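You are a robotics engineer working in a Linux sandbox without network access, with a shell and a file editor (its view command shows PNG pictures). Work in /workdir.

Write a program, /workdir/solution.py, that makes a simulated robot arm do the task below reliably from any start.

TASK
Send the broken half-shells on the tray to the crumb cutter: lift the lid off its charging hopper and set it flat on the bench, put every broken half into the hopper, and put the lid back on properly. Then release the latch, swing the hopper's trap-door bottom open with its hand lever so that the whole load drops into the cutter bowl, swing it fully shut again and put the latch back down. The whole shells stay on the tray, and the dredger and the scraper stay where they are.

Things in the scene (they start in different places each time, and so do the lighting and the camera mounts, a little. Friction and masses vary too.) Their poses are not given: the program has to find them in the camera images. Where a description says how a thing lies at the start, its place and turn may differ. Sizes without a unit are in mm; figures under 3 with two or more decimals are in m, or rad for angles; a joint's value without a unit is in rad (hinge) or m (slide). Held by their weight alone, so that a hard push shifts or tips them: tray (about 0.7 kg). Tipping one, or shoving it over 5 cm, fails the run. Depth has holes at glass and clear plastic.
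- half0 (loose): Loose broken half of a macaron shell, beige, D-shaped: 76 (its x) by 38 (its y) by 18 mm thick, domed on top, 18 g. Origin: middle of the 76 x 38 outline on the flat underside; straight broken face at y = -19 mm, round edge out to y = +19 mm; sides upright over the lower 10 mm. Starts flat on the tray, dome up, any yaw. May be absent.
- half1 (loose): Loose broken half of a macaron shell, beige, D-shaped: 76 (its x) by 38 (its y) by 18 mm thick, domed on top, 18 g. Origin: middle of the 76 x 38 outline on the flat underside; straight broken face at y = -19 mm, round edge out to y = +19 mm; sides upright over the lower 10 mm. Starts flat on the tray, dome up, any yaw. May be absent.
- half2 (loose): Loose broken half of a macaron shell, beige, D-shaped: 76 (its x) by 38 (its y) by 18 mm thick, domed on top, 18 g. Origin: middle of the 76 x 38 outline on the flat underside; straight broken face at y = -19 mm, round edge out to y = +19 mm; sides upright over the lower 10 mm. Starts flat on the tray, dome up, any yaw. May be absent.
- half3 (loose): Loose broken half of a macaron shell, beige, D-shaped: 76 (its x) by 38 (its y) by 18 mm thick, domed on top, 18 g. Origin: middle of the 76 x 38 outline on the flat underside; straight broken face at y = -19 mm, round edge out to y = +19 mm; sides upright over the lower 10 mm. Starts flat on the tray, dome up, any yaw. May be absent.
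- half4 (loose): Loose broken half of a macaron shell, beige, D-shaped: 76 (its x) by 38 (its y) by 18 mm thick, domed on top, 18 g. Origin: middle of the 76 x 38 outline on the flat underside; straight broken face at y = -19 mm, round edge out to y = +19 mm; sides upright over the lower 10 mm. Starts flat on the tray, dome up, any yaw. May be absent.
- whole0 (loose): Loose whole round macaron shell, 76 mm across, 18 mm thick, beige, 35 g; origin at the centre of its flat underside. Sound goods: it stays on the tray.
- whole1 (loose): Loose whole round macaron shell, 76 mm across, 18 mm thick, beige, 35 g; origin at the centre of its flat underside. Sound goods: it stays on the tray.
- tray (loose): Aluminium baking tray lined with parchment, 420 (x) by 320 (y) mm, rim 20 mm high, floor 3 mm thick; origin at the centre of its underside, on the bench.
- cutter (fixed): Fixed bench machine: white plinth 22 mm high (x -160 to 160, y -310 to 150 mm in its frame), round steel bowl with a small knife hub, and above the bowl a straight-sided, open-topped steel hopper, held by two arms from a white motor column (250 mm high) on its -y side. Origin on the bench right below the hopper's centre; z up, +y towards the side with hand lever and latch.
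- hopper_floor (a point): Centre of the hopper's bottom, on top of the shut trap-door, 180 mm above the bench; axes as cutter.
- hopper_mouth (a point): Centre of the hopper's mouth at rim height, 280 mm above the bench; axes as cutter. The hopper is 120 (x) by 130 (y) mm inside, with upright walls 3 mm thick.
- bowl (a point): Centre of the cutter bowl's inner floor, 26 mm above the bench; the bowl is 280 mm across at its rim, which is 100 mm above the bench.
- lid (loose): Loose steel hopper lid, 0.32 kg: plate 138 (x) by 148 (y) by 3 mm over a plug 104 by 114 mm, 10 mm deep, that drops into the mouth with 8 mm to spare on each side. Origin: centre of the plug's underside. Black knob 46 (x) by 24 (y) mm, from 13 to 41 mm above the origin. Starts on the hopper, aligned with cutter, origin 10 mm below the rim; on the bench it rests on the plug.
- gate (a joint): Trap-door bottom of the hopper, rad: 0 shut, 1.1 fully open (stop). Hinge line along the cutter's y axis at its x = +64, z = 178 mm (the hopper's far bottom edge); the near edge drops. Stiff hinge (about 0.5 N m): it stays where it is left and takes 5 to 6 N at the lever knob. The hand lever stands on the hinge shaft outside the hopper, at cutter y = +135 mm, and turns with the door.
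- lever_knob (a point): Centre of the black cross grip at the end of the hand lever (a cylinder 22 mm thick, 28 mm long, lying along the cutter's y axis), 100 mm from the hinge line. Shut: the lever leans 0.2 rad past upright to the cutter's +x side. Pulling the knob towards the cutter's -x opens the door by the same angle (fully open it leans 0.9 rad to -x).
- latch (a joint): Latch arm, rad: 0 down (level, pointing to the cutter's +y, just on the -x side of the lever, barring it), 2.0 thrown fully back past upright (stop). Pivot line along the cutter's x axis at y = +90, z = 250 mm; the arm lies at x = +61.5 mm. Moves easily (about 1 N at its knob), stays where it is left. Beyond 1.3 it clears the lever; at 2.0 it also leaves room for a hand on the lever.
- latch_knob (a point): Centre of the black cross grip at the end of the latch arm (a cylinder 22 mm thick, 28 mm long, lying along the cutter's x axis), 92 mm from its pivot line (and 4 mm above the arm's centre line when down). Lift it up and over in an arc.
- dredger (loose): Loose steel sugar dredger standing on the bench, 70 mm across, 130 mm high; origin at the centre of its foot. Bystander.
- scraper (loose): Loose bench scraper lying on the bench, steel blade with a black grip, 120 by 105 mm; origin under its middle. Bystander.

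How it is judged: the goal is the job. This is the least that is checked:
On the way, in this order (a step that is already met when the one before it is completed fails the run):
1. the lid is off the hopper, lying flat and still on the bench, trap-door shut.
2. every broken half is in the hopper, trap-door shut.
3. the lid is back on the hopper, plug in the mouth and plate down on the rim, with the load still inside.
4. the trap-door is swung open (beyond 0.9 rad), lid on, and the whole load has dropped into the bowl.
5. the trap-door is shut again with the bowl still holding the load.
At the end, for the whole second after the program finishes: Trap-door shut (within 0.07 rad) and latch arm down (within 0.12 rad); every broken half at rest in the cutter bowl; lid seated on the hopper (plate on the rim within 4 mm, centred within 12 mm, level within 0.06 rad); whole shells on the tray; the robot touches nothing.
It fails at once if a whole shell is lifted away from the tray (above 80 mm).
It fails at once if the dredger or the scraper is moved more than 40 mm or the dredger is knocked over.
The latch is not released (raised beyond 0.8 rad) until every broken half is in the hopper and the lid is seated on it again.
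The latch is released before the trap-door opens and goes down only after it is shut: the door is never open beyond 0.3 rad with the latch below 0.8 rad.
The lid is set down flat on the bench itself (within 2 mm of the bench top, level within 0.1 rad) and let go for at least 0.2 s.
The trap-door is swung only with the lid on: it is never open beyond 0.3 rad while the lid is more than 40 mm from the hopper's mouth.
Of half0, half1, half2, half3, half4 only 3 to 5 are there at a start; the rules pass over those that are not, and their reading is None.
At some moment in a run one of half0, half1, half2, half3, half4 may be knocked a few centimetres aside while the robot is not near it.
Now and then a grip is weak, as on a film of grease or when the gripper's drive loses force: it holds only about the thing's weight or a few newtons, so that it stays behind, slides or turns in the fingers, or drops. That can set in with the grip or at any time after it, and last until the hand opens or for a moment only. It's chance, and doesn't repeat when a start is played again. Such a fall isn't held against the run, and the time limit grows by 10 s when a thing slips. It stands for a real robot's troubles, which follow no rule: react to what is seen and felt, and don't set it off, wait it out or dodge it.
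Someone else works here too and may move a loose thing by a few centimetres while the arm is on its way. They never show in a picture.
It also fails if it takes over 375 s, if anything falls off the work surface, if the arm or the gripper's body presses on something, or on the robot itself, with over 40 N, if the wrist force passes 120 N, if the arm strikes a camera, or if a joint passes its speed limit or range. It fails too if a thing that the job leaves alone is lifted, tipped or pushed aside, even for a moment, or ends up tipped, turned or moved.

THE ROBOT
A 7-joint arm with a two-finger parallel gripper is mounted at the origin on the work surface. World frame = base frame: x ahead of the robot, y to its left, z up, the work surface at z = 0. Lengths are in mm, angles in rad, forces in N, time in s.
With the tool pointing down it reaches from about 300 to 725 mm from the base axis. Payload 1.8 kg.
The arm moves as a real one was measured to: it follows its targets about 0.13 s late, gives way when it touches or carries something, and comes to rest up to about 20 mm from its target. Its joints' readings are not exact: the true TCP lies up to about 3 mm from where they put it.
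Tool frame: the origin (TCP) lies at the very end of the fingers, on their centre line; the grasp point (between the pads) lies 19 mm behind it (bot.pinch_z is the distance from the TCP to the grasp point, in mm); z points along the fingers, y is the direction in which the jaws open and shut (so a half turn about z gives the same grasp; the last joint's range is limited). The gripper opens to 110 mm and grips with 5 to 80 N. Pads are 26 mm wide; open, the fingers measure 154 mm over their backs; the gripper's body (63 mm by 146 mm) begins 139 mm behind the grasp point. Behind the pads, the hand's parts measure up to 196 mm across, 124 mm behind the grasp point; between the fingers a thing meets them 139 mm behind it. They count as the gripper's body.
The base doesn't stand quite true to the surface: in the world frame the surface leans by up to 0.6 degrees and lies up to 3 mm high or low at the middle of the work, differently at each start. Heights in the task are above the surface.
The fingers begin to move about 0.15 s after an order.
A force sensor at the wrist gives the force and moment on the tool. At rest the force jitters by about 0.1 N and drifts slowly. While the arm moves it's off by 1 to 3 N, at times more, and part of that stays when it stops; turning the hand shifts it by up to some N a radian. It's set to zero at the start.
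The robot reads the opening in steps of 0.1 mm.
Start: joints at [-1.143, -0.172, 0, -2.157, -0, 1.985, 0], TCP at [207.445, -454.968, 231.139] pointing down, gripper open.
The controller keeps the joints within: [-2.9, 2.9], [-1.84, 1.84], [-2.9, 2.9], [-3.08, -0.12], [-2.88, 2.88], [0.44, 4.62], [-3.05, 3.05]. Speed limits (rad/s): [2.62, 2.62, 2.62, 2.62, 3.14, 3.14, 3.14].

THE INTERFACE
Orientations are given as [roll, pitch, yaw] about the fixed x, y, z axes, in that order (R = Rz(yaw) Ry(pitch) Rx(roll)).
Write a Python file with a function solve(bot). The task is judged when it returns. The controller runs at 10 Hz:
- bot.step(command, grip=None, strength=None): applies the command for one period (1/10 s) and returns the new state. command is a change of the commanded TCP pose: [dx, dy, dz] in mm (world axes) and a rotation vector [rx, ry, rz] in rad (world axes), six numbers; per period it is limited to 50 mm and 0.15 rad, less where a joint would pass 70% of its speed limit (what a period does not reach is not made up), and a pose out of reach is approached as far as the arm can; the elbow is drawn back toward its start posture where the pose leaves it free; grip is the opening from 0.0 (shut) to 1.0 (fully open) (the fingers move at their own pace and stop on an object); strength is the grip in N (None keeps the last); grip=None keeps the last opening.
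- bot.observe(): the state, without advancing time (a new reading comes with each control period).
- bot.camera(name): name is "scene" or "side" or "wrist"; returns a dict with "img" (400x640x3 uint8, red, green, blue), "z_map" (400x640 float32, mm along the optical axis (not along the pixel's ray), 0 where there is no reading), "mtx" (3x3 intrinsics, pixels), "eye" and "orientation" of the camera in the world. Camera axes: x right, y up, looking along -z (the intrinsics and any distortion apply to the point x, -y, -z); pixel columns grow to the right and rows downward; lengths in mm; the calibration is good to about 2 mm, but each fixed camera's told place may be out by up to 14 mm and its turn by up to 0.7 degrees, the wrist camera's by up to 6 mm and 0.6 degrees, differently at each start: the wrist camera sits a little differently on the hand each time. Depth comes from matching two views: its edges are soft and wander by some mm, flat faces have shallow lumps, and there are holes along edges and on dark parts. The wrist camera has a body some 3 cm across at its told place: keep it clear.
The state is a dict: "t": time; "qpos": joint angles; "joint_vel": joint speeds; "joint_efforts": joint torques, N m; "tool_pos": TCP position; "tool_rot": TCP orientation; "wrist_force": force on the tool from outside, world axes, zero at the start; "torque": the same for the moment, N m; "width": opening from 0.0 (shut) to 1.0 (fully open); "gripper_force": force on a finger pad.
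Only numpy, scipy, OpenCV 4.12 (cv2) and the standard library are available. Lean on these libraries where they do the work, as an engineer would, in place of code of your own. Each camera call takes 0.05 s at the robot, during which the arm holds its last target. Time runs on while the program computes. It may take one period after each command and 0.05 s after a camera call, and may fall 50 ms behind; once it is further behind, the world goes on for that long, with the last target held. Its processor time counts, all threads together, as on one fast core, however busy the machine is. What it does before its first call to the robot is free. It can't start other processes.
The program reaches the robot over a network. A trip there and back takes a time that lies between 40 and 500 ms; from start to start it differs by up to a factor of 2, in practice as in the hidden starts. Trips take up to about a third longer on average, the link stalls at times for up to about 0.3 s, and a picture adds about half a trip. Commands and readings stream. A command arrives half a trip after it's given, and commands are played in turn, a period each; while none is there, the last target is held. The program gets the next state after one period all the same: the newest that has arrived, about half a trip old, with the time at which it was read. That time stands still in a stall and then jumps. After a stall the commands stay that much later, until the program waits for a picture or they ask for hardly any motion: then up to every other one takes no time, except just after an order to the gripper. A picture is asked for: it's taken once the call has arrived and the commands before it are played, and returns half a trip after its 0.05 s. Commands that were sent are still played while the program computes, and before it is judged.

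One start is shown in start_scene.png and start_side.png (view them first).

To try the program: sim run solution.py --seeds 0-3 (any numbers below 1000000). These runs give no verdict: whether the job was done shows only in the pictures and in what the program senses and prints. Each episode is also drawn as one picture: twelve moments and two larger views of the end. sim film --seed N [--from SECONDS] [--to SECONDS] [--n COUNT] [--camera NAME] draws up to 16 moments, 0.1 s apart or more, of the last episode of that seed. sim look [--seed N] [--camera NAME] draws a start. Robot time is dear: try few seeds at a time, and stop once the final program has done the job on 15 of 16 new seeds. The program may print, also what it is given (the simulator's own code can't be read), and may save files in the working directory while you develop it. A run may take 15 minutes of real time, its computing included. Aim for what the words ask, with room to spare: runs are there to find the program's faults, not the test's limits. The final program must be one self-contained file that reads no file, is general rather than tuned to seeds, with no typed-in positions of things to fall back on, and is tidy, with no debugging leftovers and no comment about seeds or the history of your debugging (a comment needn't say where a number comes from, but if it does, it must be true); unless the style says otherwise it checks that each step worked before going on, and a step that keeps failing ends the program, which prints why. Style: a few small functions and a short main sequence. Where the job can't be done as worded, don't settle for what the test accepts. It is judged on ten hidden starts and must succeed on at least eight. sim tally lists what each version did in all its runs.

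View /workdir/start_scene.png

View /workdir/start_side.png

```bash
cd /workdir; ls -la; sim --help; sim run --help; sim look --help; sim film --help; python3 -c "import numpy,scipy,cv2;print(numpy.__version__,scipy.__version__,cv2.__version__)"; nproc; python3 -c "import matplotlib"
```

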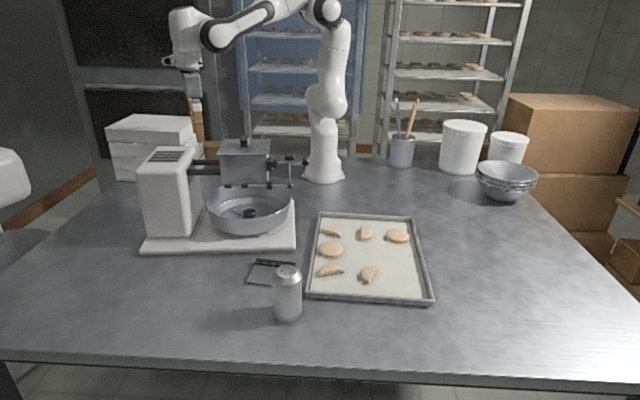

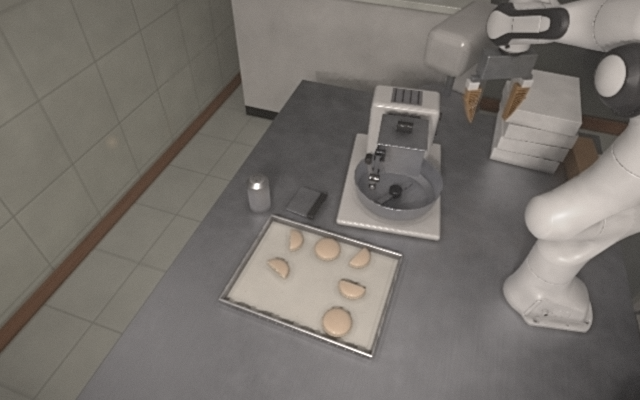

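```text
total 652
drwxr-xr-x  3 agent agent   4096 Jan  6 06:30 .
drwxr-xr-x 23 root  root    4096 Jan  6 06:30 ..
drwxr-xr-x  2 agent agent   4096 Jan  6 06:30 pics
-rw-r--r--  1 agent agent 340711 Jan  1  1970 start_scene.png
-rw-r--r--  1 agent agent 309818 Jan  1  1970 start_side.png
usage: sim [-h] {run,look,film,tally} ...

positional arguments:
  {run,look,film,tally}

options:
  -h, --help            show this help message and exit
usage: sim run [-h] [--seeds SEEDS] [--film] program

positional arguments:
  program

options:
  -h, --help     show this help message and exit
  --seeds SEEDS
  --film
usage: sim look [-h] [--seed SEED] [--camera CAMERA]

options:
  -h, --help       show this help message and exit
  --seed SEED
  --camera CAMERA
usage: sim film [-h] [--seed SEED] [--from START] [--to STOP] [--n N]
                [--camera CAMERA]

options:
  -h, --help       show this help message and exit
  --seed SEED
  --from START
  --to STOP
  --n N
  --camera CAMERA
2.3.5 1.16.1 4.12.0
4
Traceback (most recent call last):
  File "<string>", line 1, in <module>
    import matplotlib
ModuleNotFoundError: No module named 'matplotlib'
```

```bash
cd /workdir; for s in 1 2 3 4 5 6; do sim look --seed $s --camera side; sim look --seed $s --camera scene; done; sim look --seed 1 --camera wrist; ls pics; sim tally
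```

```text
picture: /workdir/pics/look_1.png
picture: /workdir/pics/look_2.png
picture: /workdir/pics/look_3.png
picture: /workdir/pics/look_4.png
picture: /workdir/pics/look_5.png
picture: /workdir/pics/look_6.png
picture: /workdir/pics/look_7.png
picture: /workdir/pics/look_8.png
picture: /workdir/pics/look_9.png
picture: /workdir/pics/look_10.png
picture: /workdir/pics/look_11.png
picture: /workdir/pics/look_12.png
picture: /workdir/pics/look_13.png
look_1.png
look_10.png
look_11.png
look_12.png
look_13.png
look_2.png
look_3.png
look_4.png
look_5.png
look_6.png
look_7.png
look_8.png
look_9.png
no runs yet
```

```bash
cd /workdir; python3 -c "
import cv2,numpy as np
I=[cv2.imread(f'pics/look_{i}.png') for i in range(1,14)]
print([i.shape for i in I])
cv2.imwrite('a.png',np.vstack([np.hstack(I[k:k+6:2]) for k in (0,6,1,7)]))"
```

View /workdir/a.png

View /workdir/pics/look_13.png

```text
[(400, 640, 3), (400, 640, 3), (400, 640, 3), (400, 640, 3), (400, 640, 3), (400, 640, 3), (400, 640, 3), (400, 640, 3), (400, 640, 3), (400, 640, 3), (400, 640, 3), (400, 640, 3), (400, 640, 3)]
```

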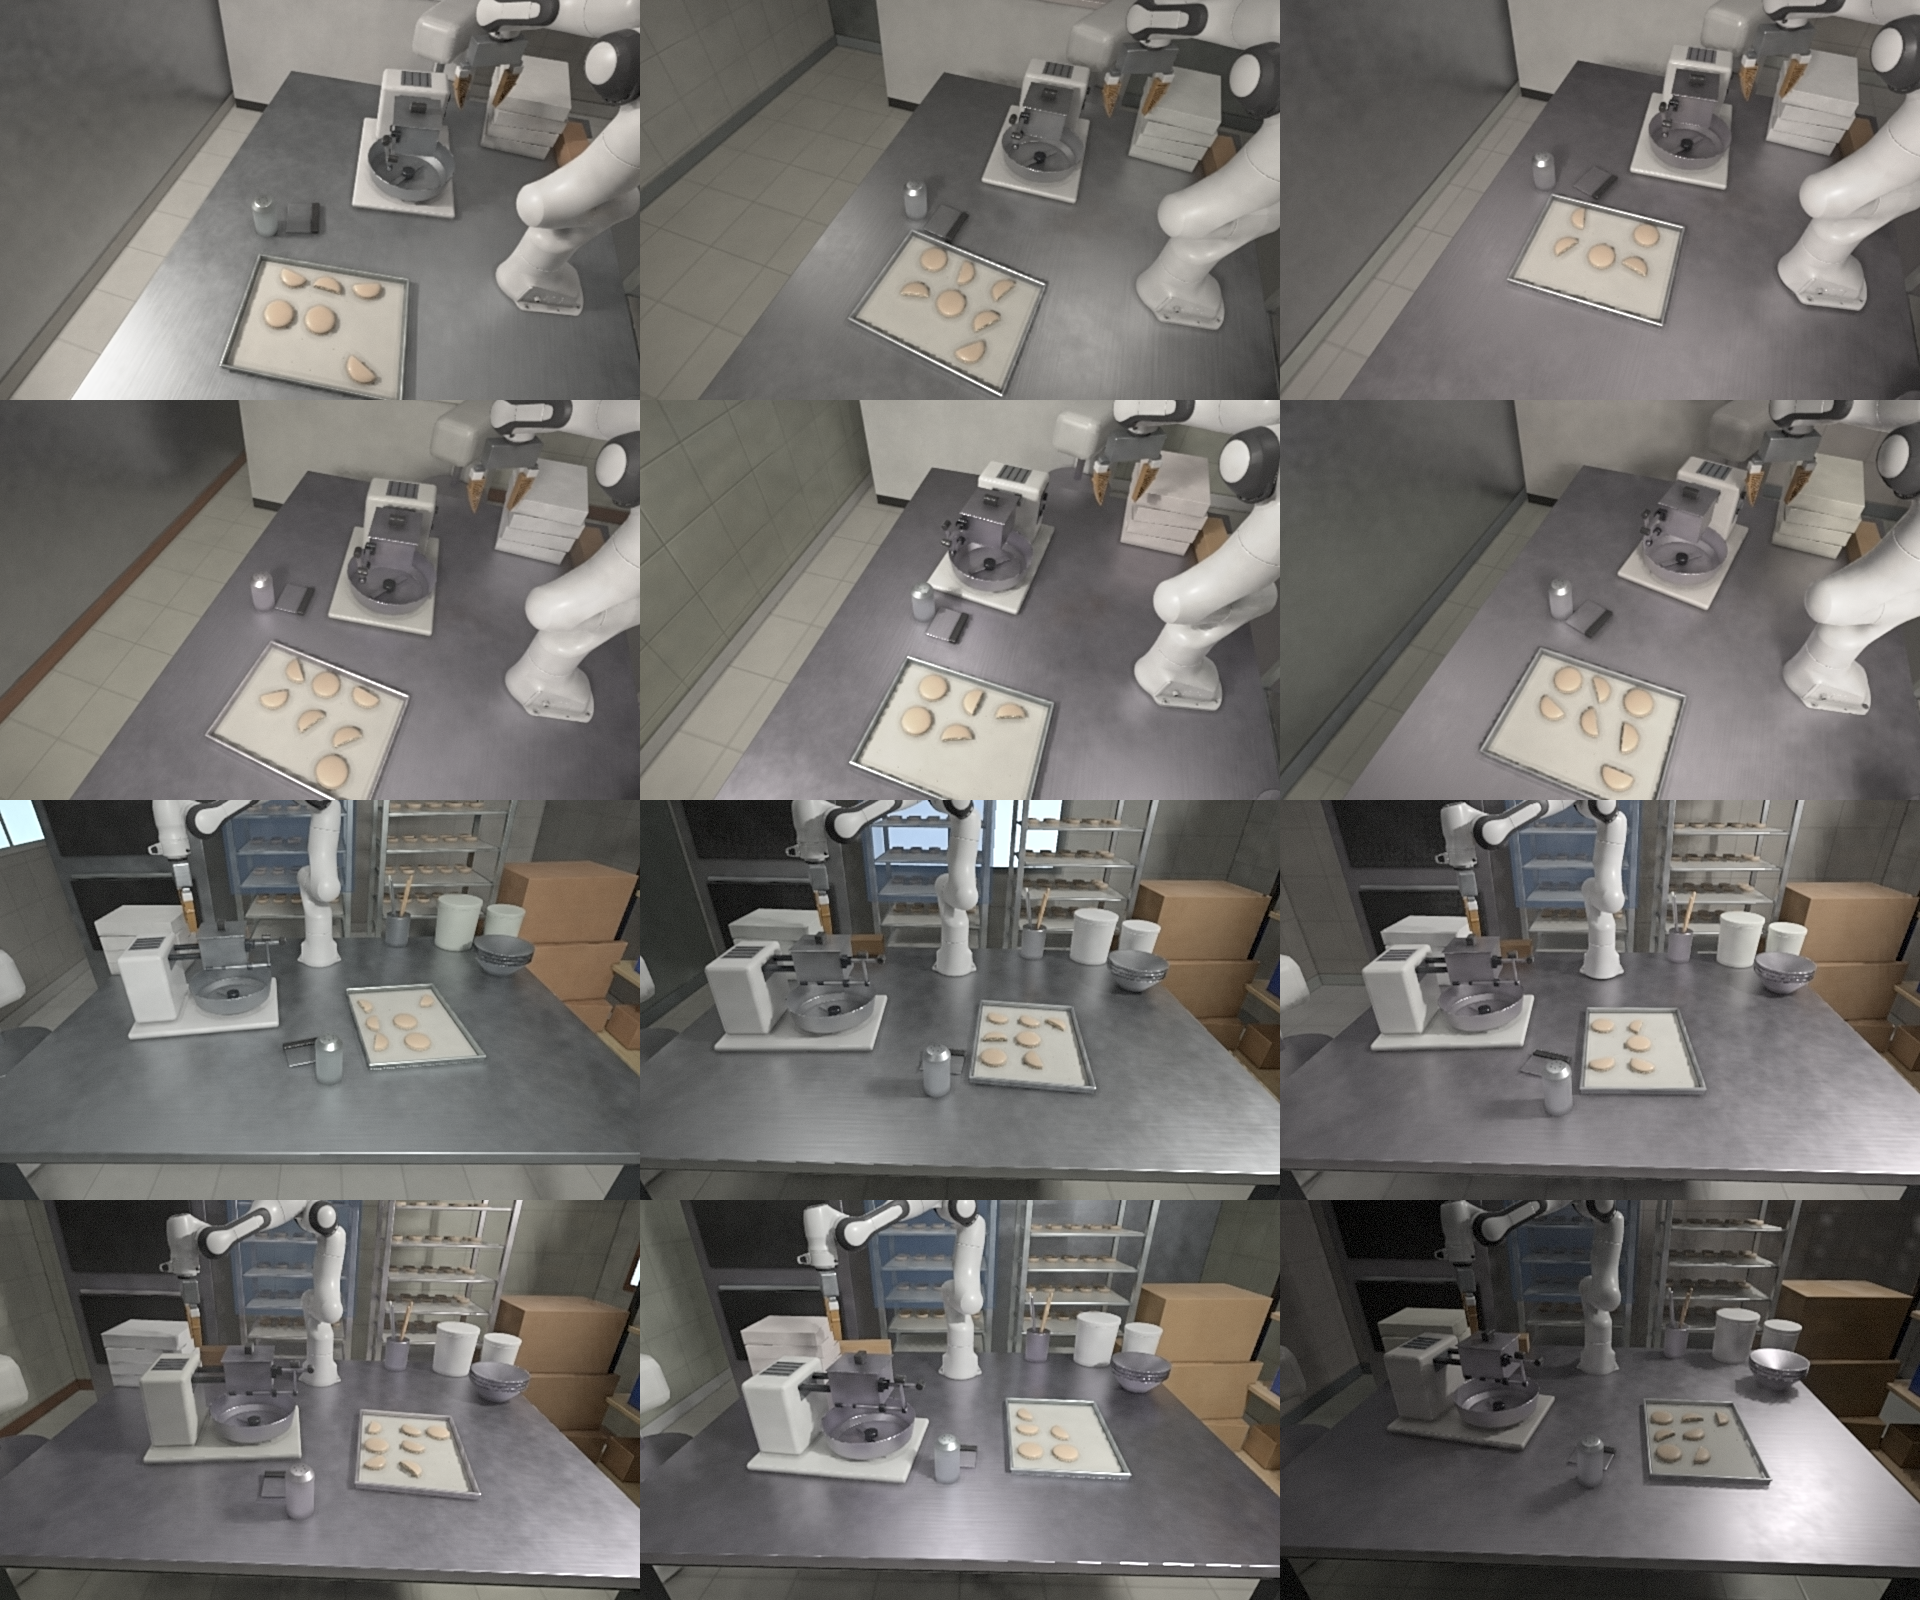

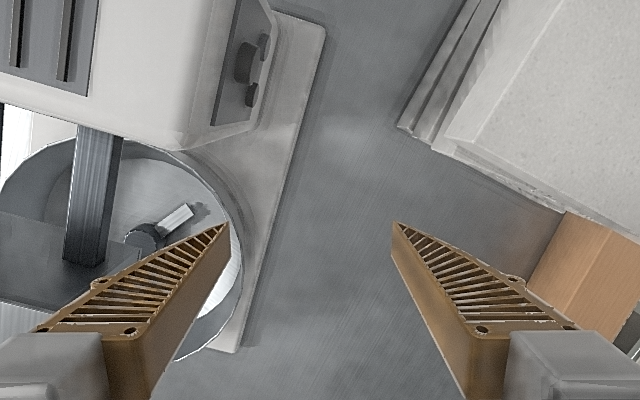

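```bash
cd /workdir; mkdir -p d; cat > p1.py <<'E'
import numpy as np, pickle, time
def solve(bot):
    s=bot.observe(); print(s, bot.pinch_z, [a for a in dir(bot) if not a.startswith('_')])
    D={'s':s}
    for n in ('scene','side','wrist'):
        D[n]=bot.camera(n); print(n,{k:v for k,v in D[n].items() if k not in('img','z_map')}, bot.observe()['t'])
    for i in range(30):
        s=bot.step([0,0,20 if i<10 else 0,0,0,0]); print(round(s['t'],2),np.round(s['tool_pos'],1),np.round(s['tool_rot'],3),np.round(s['wrist_force'],1))
    D['s2']=s;D['wrist2']=bot.camera('wrist')
    pickle.dump(D,open('d/p1_%d.pkl'%int(D['side']['eye'][0]*100),'wb'))
E
sim run p1.py --seeds 0; ls d
```

```text
seed 0: ran (5.44 s)
  peaks (forces smoothed over 0.04 s; joint_speed as a share of its limit): {'wrist_N': 1.88, 'joint_speed': 0.23}
  printed:
    {'t': 0.0, 'qpos': array([-1.14300884e+00, -1.70494013e-01,  4.38005126e-05, -2.15670899e+00,
           -1.51835516e-07,  1.98519482e+00,  1.65221009e-05]), 'joint_vel': array([-0.00274298, -0.00063741, -0.00235048,  0.00031765,  0.00135147,
            0.00387358,  0.00044184]), 'joint_efforts': array([ -0.08669748, -27.04455494,  -0.24627753,  25.29481523,
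             0.71649069,   2.70132785,  -0.04690999]), 'tool_pos': array([ 207.4347997 , -454.90481973,  230.53758471]), 'tool_rot': array([ 3.14158507e+00,  1.02015733e-03, -1.14298215e+00]), 'wrist_force': array([0., 0., 0.]), 'torque': array([-0.00276359, -0.0017876 , -0.00415688]), 'gripper_force': 0.0, 'width': 1.0000180995475114} 18.9 ['MotionError', 'camera', 'observe', 'pinch_z', 'step']
    scene {'mtx': array([[381.99187384,   0.        , 319.17253026],
           [  0.        , 381.99187384, 199.99342145],
           [  0.        ,   0.        ,   1.        ]]), 'eye': array([1536.14750083,    8.84025854,  695.21687369]), 'orientation': array([ 1.06850241, -0.01808873,  1.57357565])} 0.2083
    side {'mtx': array([[422.4009107 ,   0.        , 314.14385551],
           [  0.        , 422.4009107 , 193.19056663],
           [  0.        ,   0.        ,   1.        ]]), 'eye': array([ 342.43170251,  761.09006752, 1023.08709569]), 'orientation': array([ 7.43556106e-01,  2.69976495e-04, -2.79826876e+00])} 0.4917
    wrist {'mtx': array([[343.52657756,   0.        , 316.36120983],
           [  0.        , 343.52657756, 196.62586544],
           [  0.        ,   0.        ,   1.        ]]), 'eye': array([ 242.03438332, -532.72504805,  452.78459286]), 'orientation': array([-2.55371061e-01, -9.50477436e-04, -2.71312220e+00])} 0.7667
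    0.87 [ 207.4 -454.9  230.5] [ 3.142e+00  1.000e-03 -1.143e+00] [ 0.  -0.  -0.1]
    0.96 [ 207.4 -454.9  230.5] [ 3.142e+00  1.000e-03 -1.143e+00] [-0.1  0.   0.2]
    1.06 [ 207.5 -455.2  231.9] [ 3.142e+00  1.000e-03 -1.143e+00] [-0.2  0.4 -1.4]
    1.17 [ 207.7 -455.5  241.1] [ 3.142  0.005 -1.143] [ 0.2  0.1 -2.1]
    1.27 [ 208.2 -456.6  257.6] [ 3.142  0.006 -1.143] [-0.3  0.1 -1.2]
    1.37 [ 208.6 -457.5  279. ] [ 3.142  0.005 -1.143] [-0.2  1.5 -0.9]
    1.47 [ 208.7 -457.6  301.7] [ 3.142e+00  1.000e-03 -1.143e+00] [ 0.1 -0.1 -0. ]
    1.57 [ 208.5 -457.2  323.2] [ 3.142e+00 -2.000e-03 -1.143e+00] [-0.6  0.1  0.1]
    1.67 [ 208.1 -456.3  343.4] [ 3.142e+00 -3.000e-03 -1.143e+00] [ 0.5 -0.4 -0. ]
    1.77 [ 207.4 -454.8  363.5] [-3.142 -0.004 -1.143] [-0.3  1.2 -1. ]
    1.87 [ 206.4 -452.6  384.2] [ 3.142 -0.007 -1.143] [ 0.5 -0.2 -0.2]
    1.97 [ 205.3 -450.2  405.3] [ 3.142 -0.01  -1.143] [ 0.7 -0.4  0.1]
    2.07 [ 205.  -449.6  422.9] [ 3.142 -0.015 -1.143] [-0.  -0.1  1.4]
    2.17 [ 205.5 -450.7  430.9] [ 3.142 -0.019 -1.143] [-0.4  0.4  1. ]
    2.26 [ 206.1 -452.   431.2] [-3.142 -0.018 -1.143] [0.  0.4 0.6]
    2.36 [ 206.6 -453.   428.4] [ 3.142 -0.012 -1.143] [-0.2  0.2 -0.4]
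    2.46 [ 206.8 -453.6  425.6] [ 3.142 -0.006 -1.143] [ 0.1 -0.  -0.6]
    2.57 [ 207.1 -454.1  424.3] [ 3.142 -0.004 -1.143] [ 0.1 -0.2 -0.2]
    2.67 [ 207.1 -454.3  424.4] [ 3.142 -0.004 -1.143] [-0.1  0.2 -0.2]
    2.77 [ 207.3 -454.5  425. ] [-3.142 -0.005 -1.143] [ 0.2  0.5 -0.3]
    2.87 [ 207.3 -454.7  425.4] [ 3.142 -0.006 -1.143] [-0.2 -0.1  0. ]
    2.97 [ 207.4 -454.8  425.5] [-3.142 -0.006 -1.143] [-0.   0.1  0.2]
    3.06 [ 207.4 -454.8  425.5] [ 3.142 -0.006 -1.143] [-0.1 -0.  -0.3]
    3.17 [ 207.4 -454.8  425.5] [ 3.142 -0.006 -1.143] [-0.2  0.1 -0.3]
    3.27 [ 207.4 -454.8  425.5] [ 3.142 -0.006 -1.143] [ 0.1  0.1 -0.1]
    3.37 [ 207.4 -454.8  425.5] [ 3.142 -0.006 -1.143] [-0.  -0.1 -0. ]
    3.47 [ 207.4 -454.8  425.5] [ 3.142 -0.006 -1.143] [-0.1  0.2 -0.3]
    3.57 [ 207.4 -454.8  425.5] [ 3.142 -0.006 -1.143] [ 0.   0.  -0.1]
    3.67 [ 207.4 -454.8  425.5] [-3.142 -0.006 -1.143] [ 0.1  0.1 -0.2]
    3.77 [ 207.4 -454.8  425.5] [ 3.142 -0.006 -1.143] [ 0.   0.1 -0.1]
seed 0 drawn, picture: /workdir/pics/film_1_0.png
1 run
p1_34243.pkl
```

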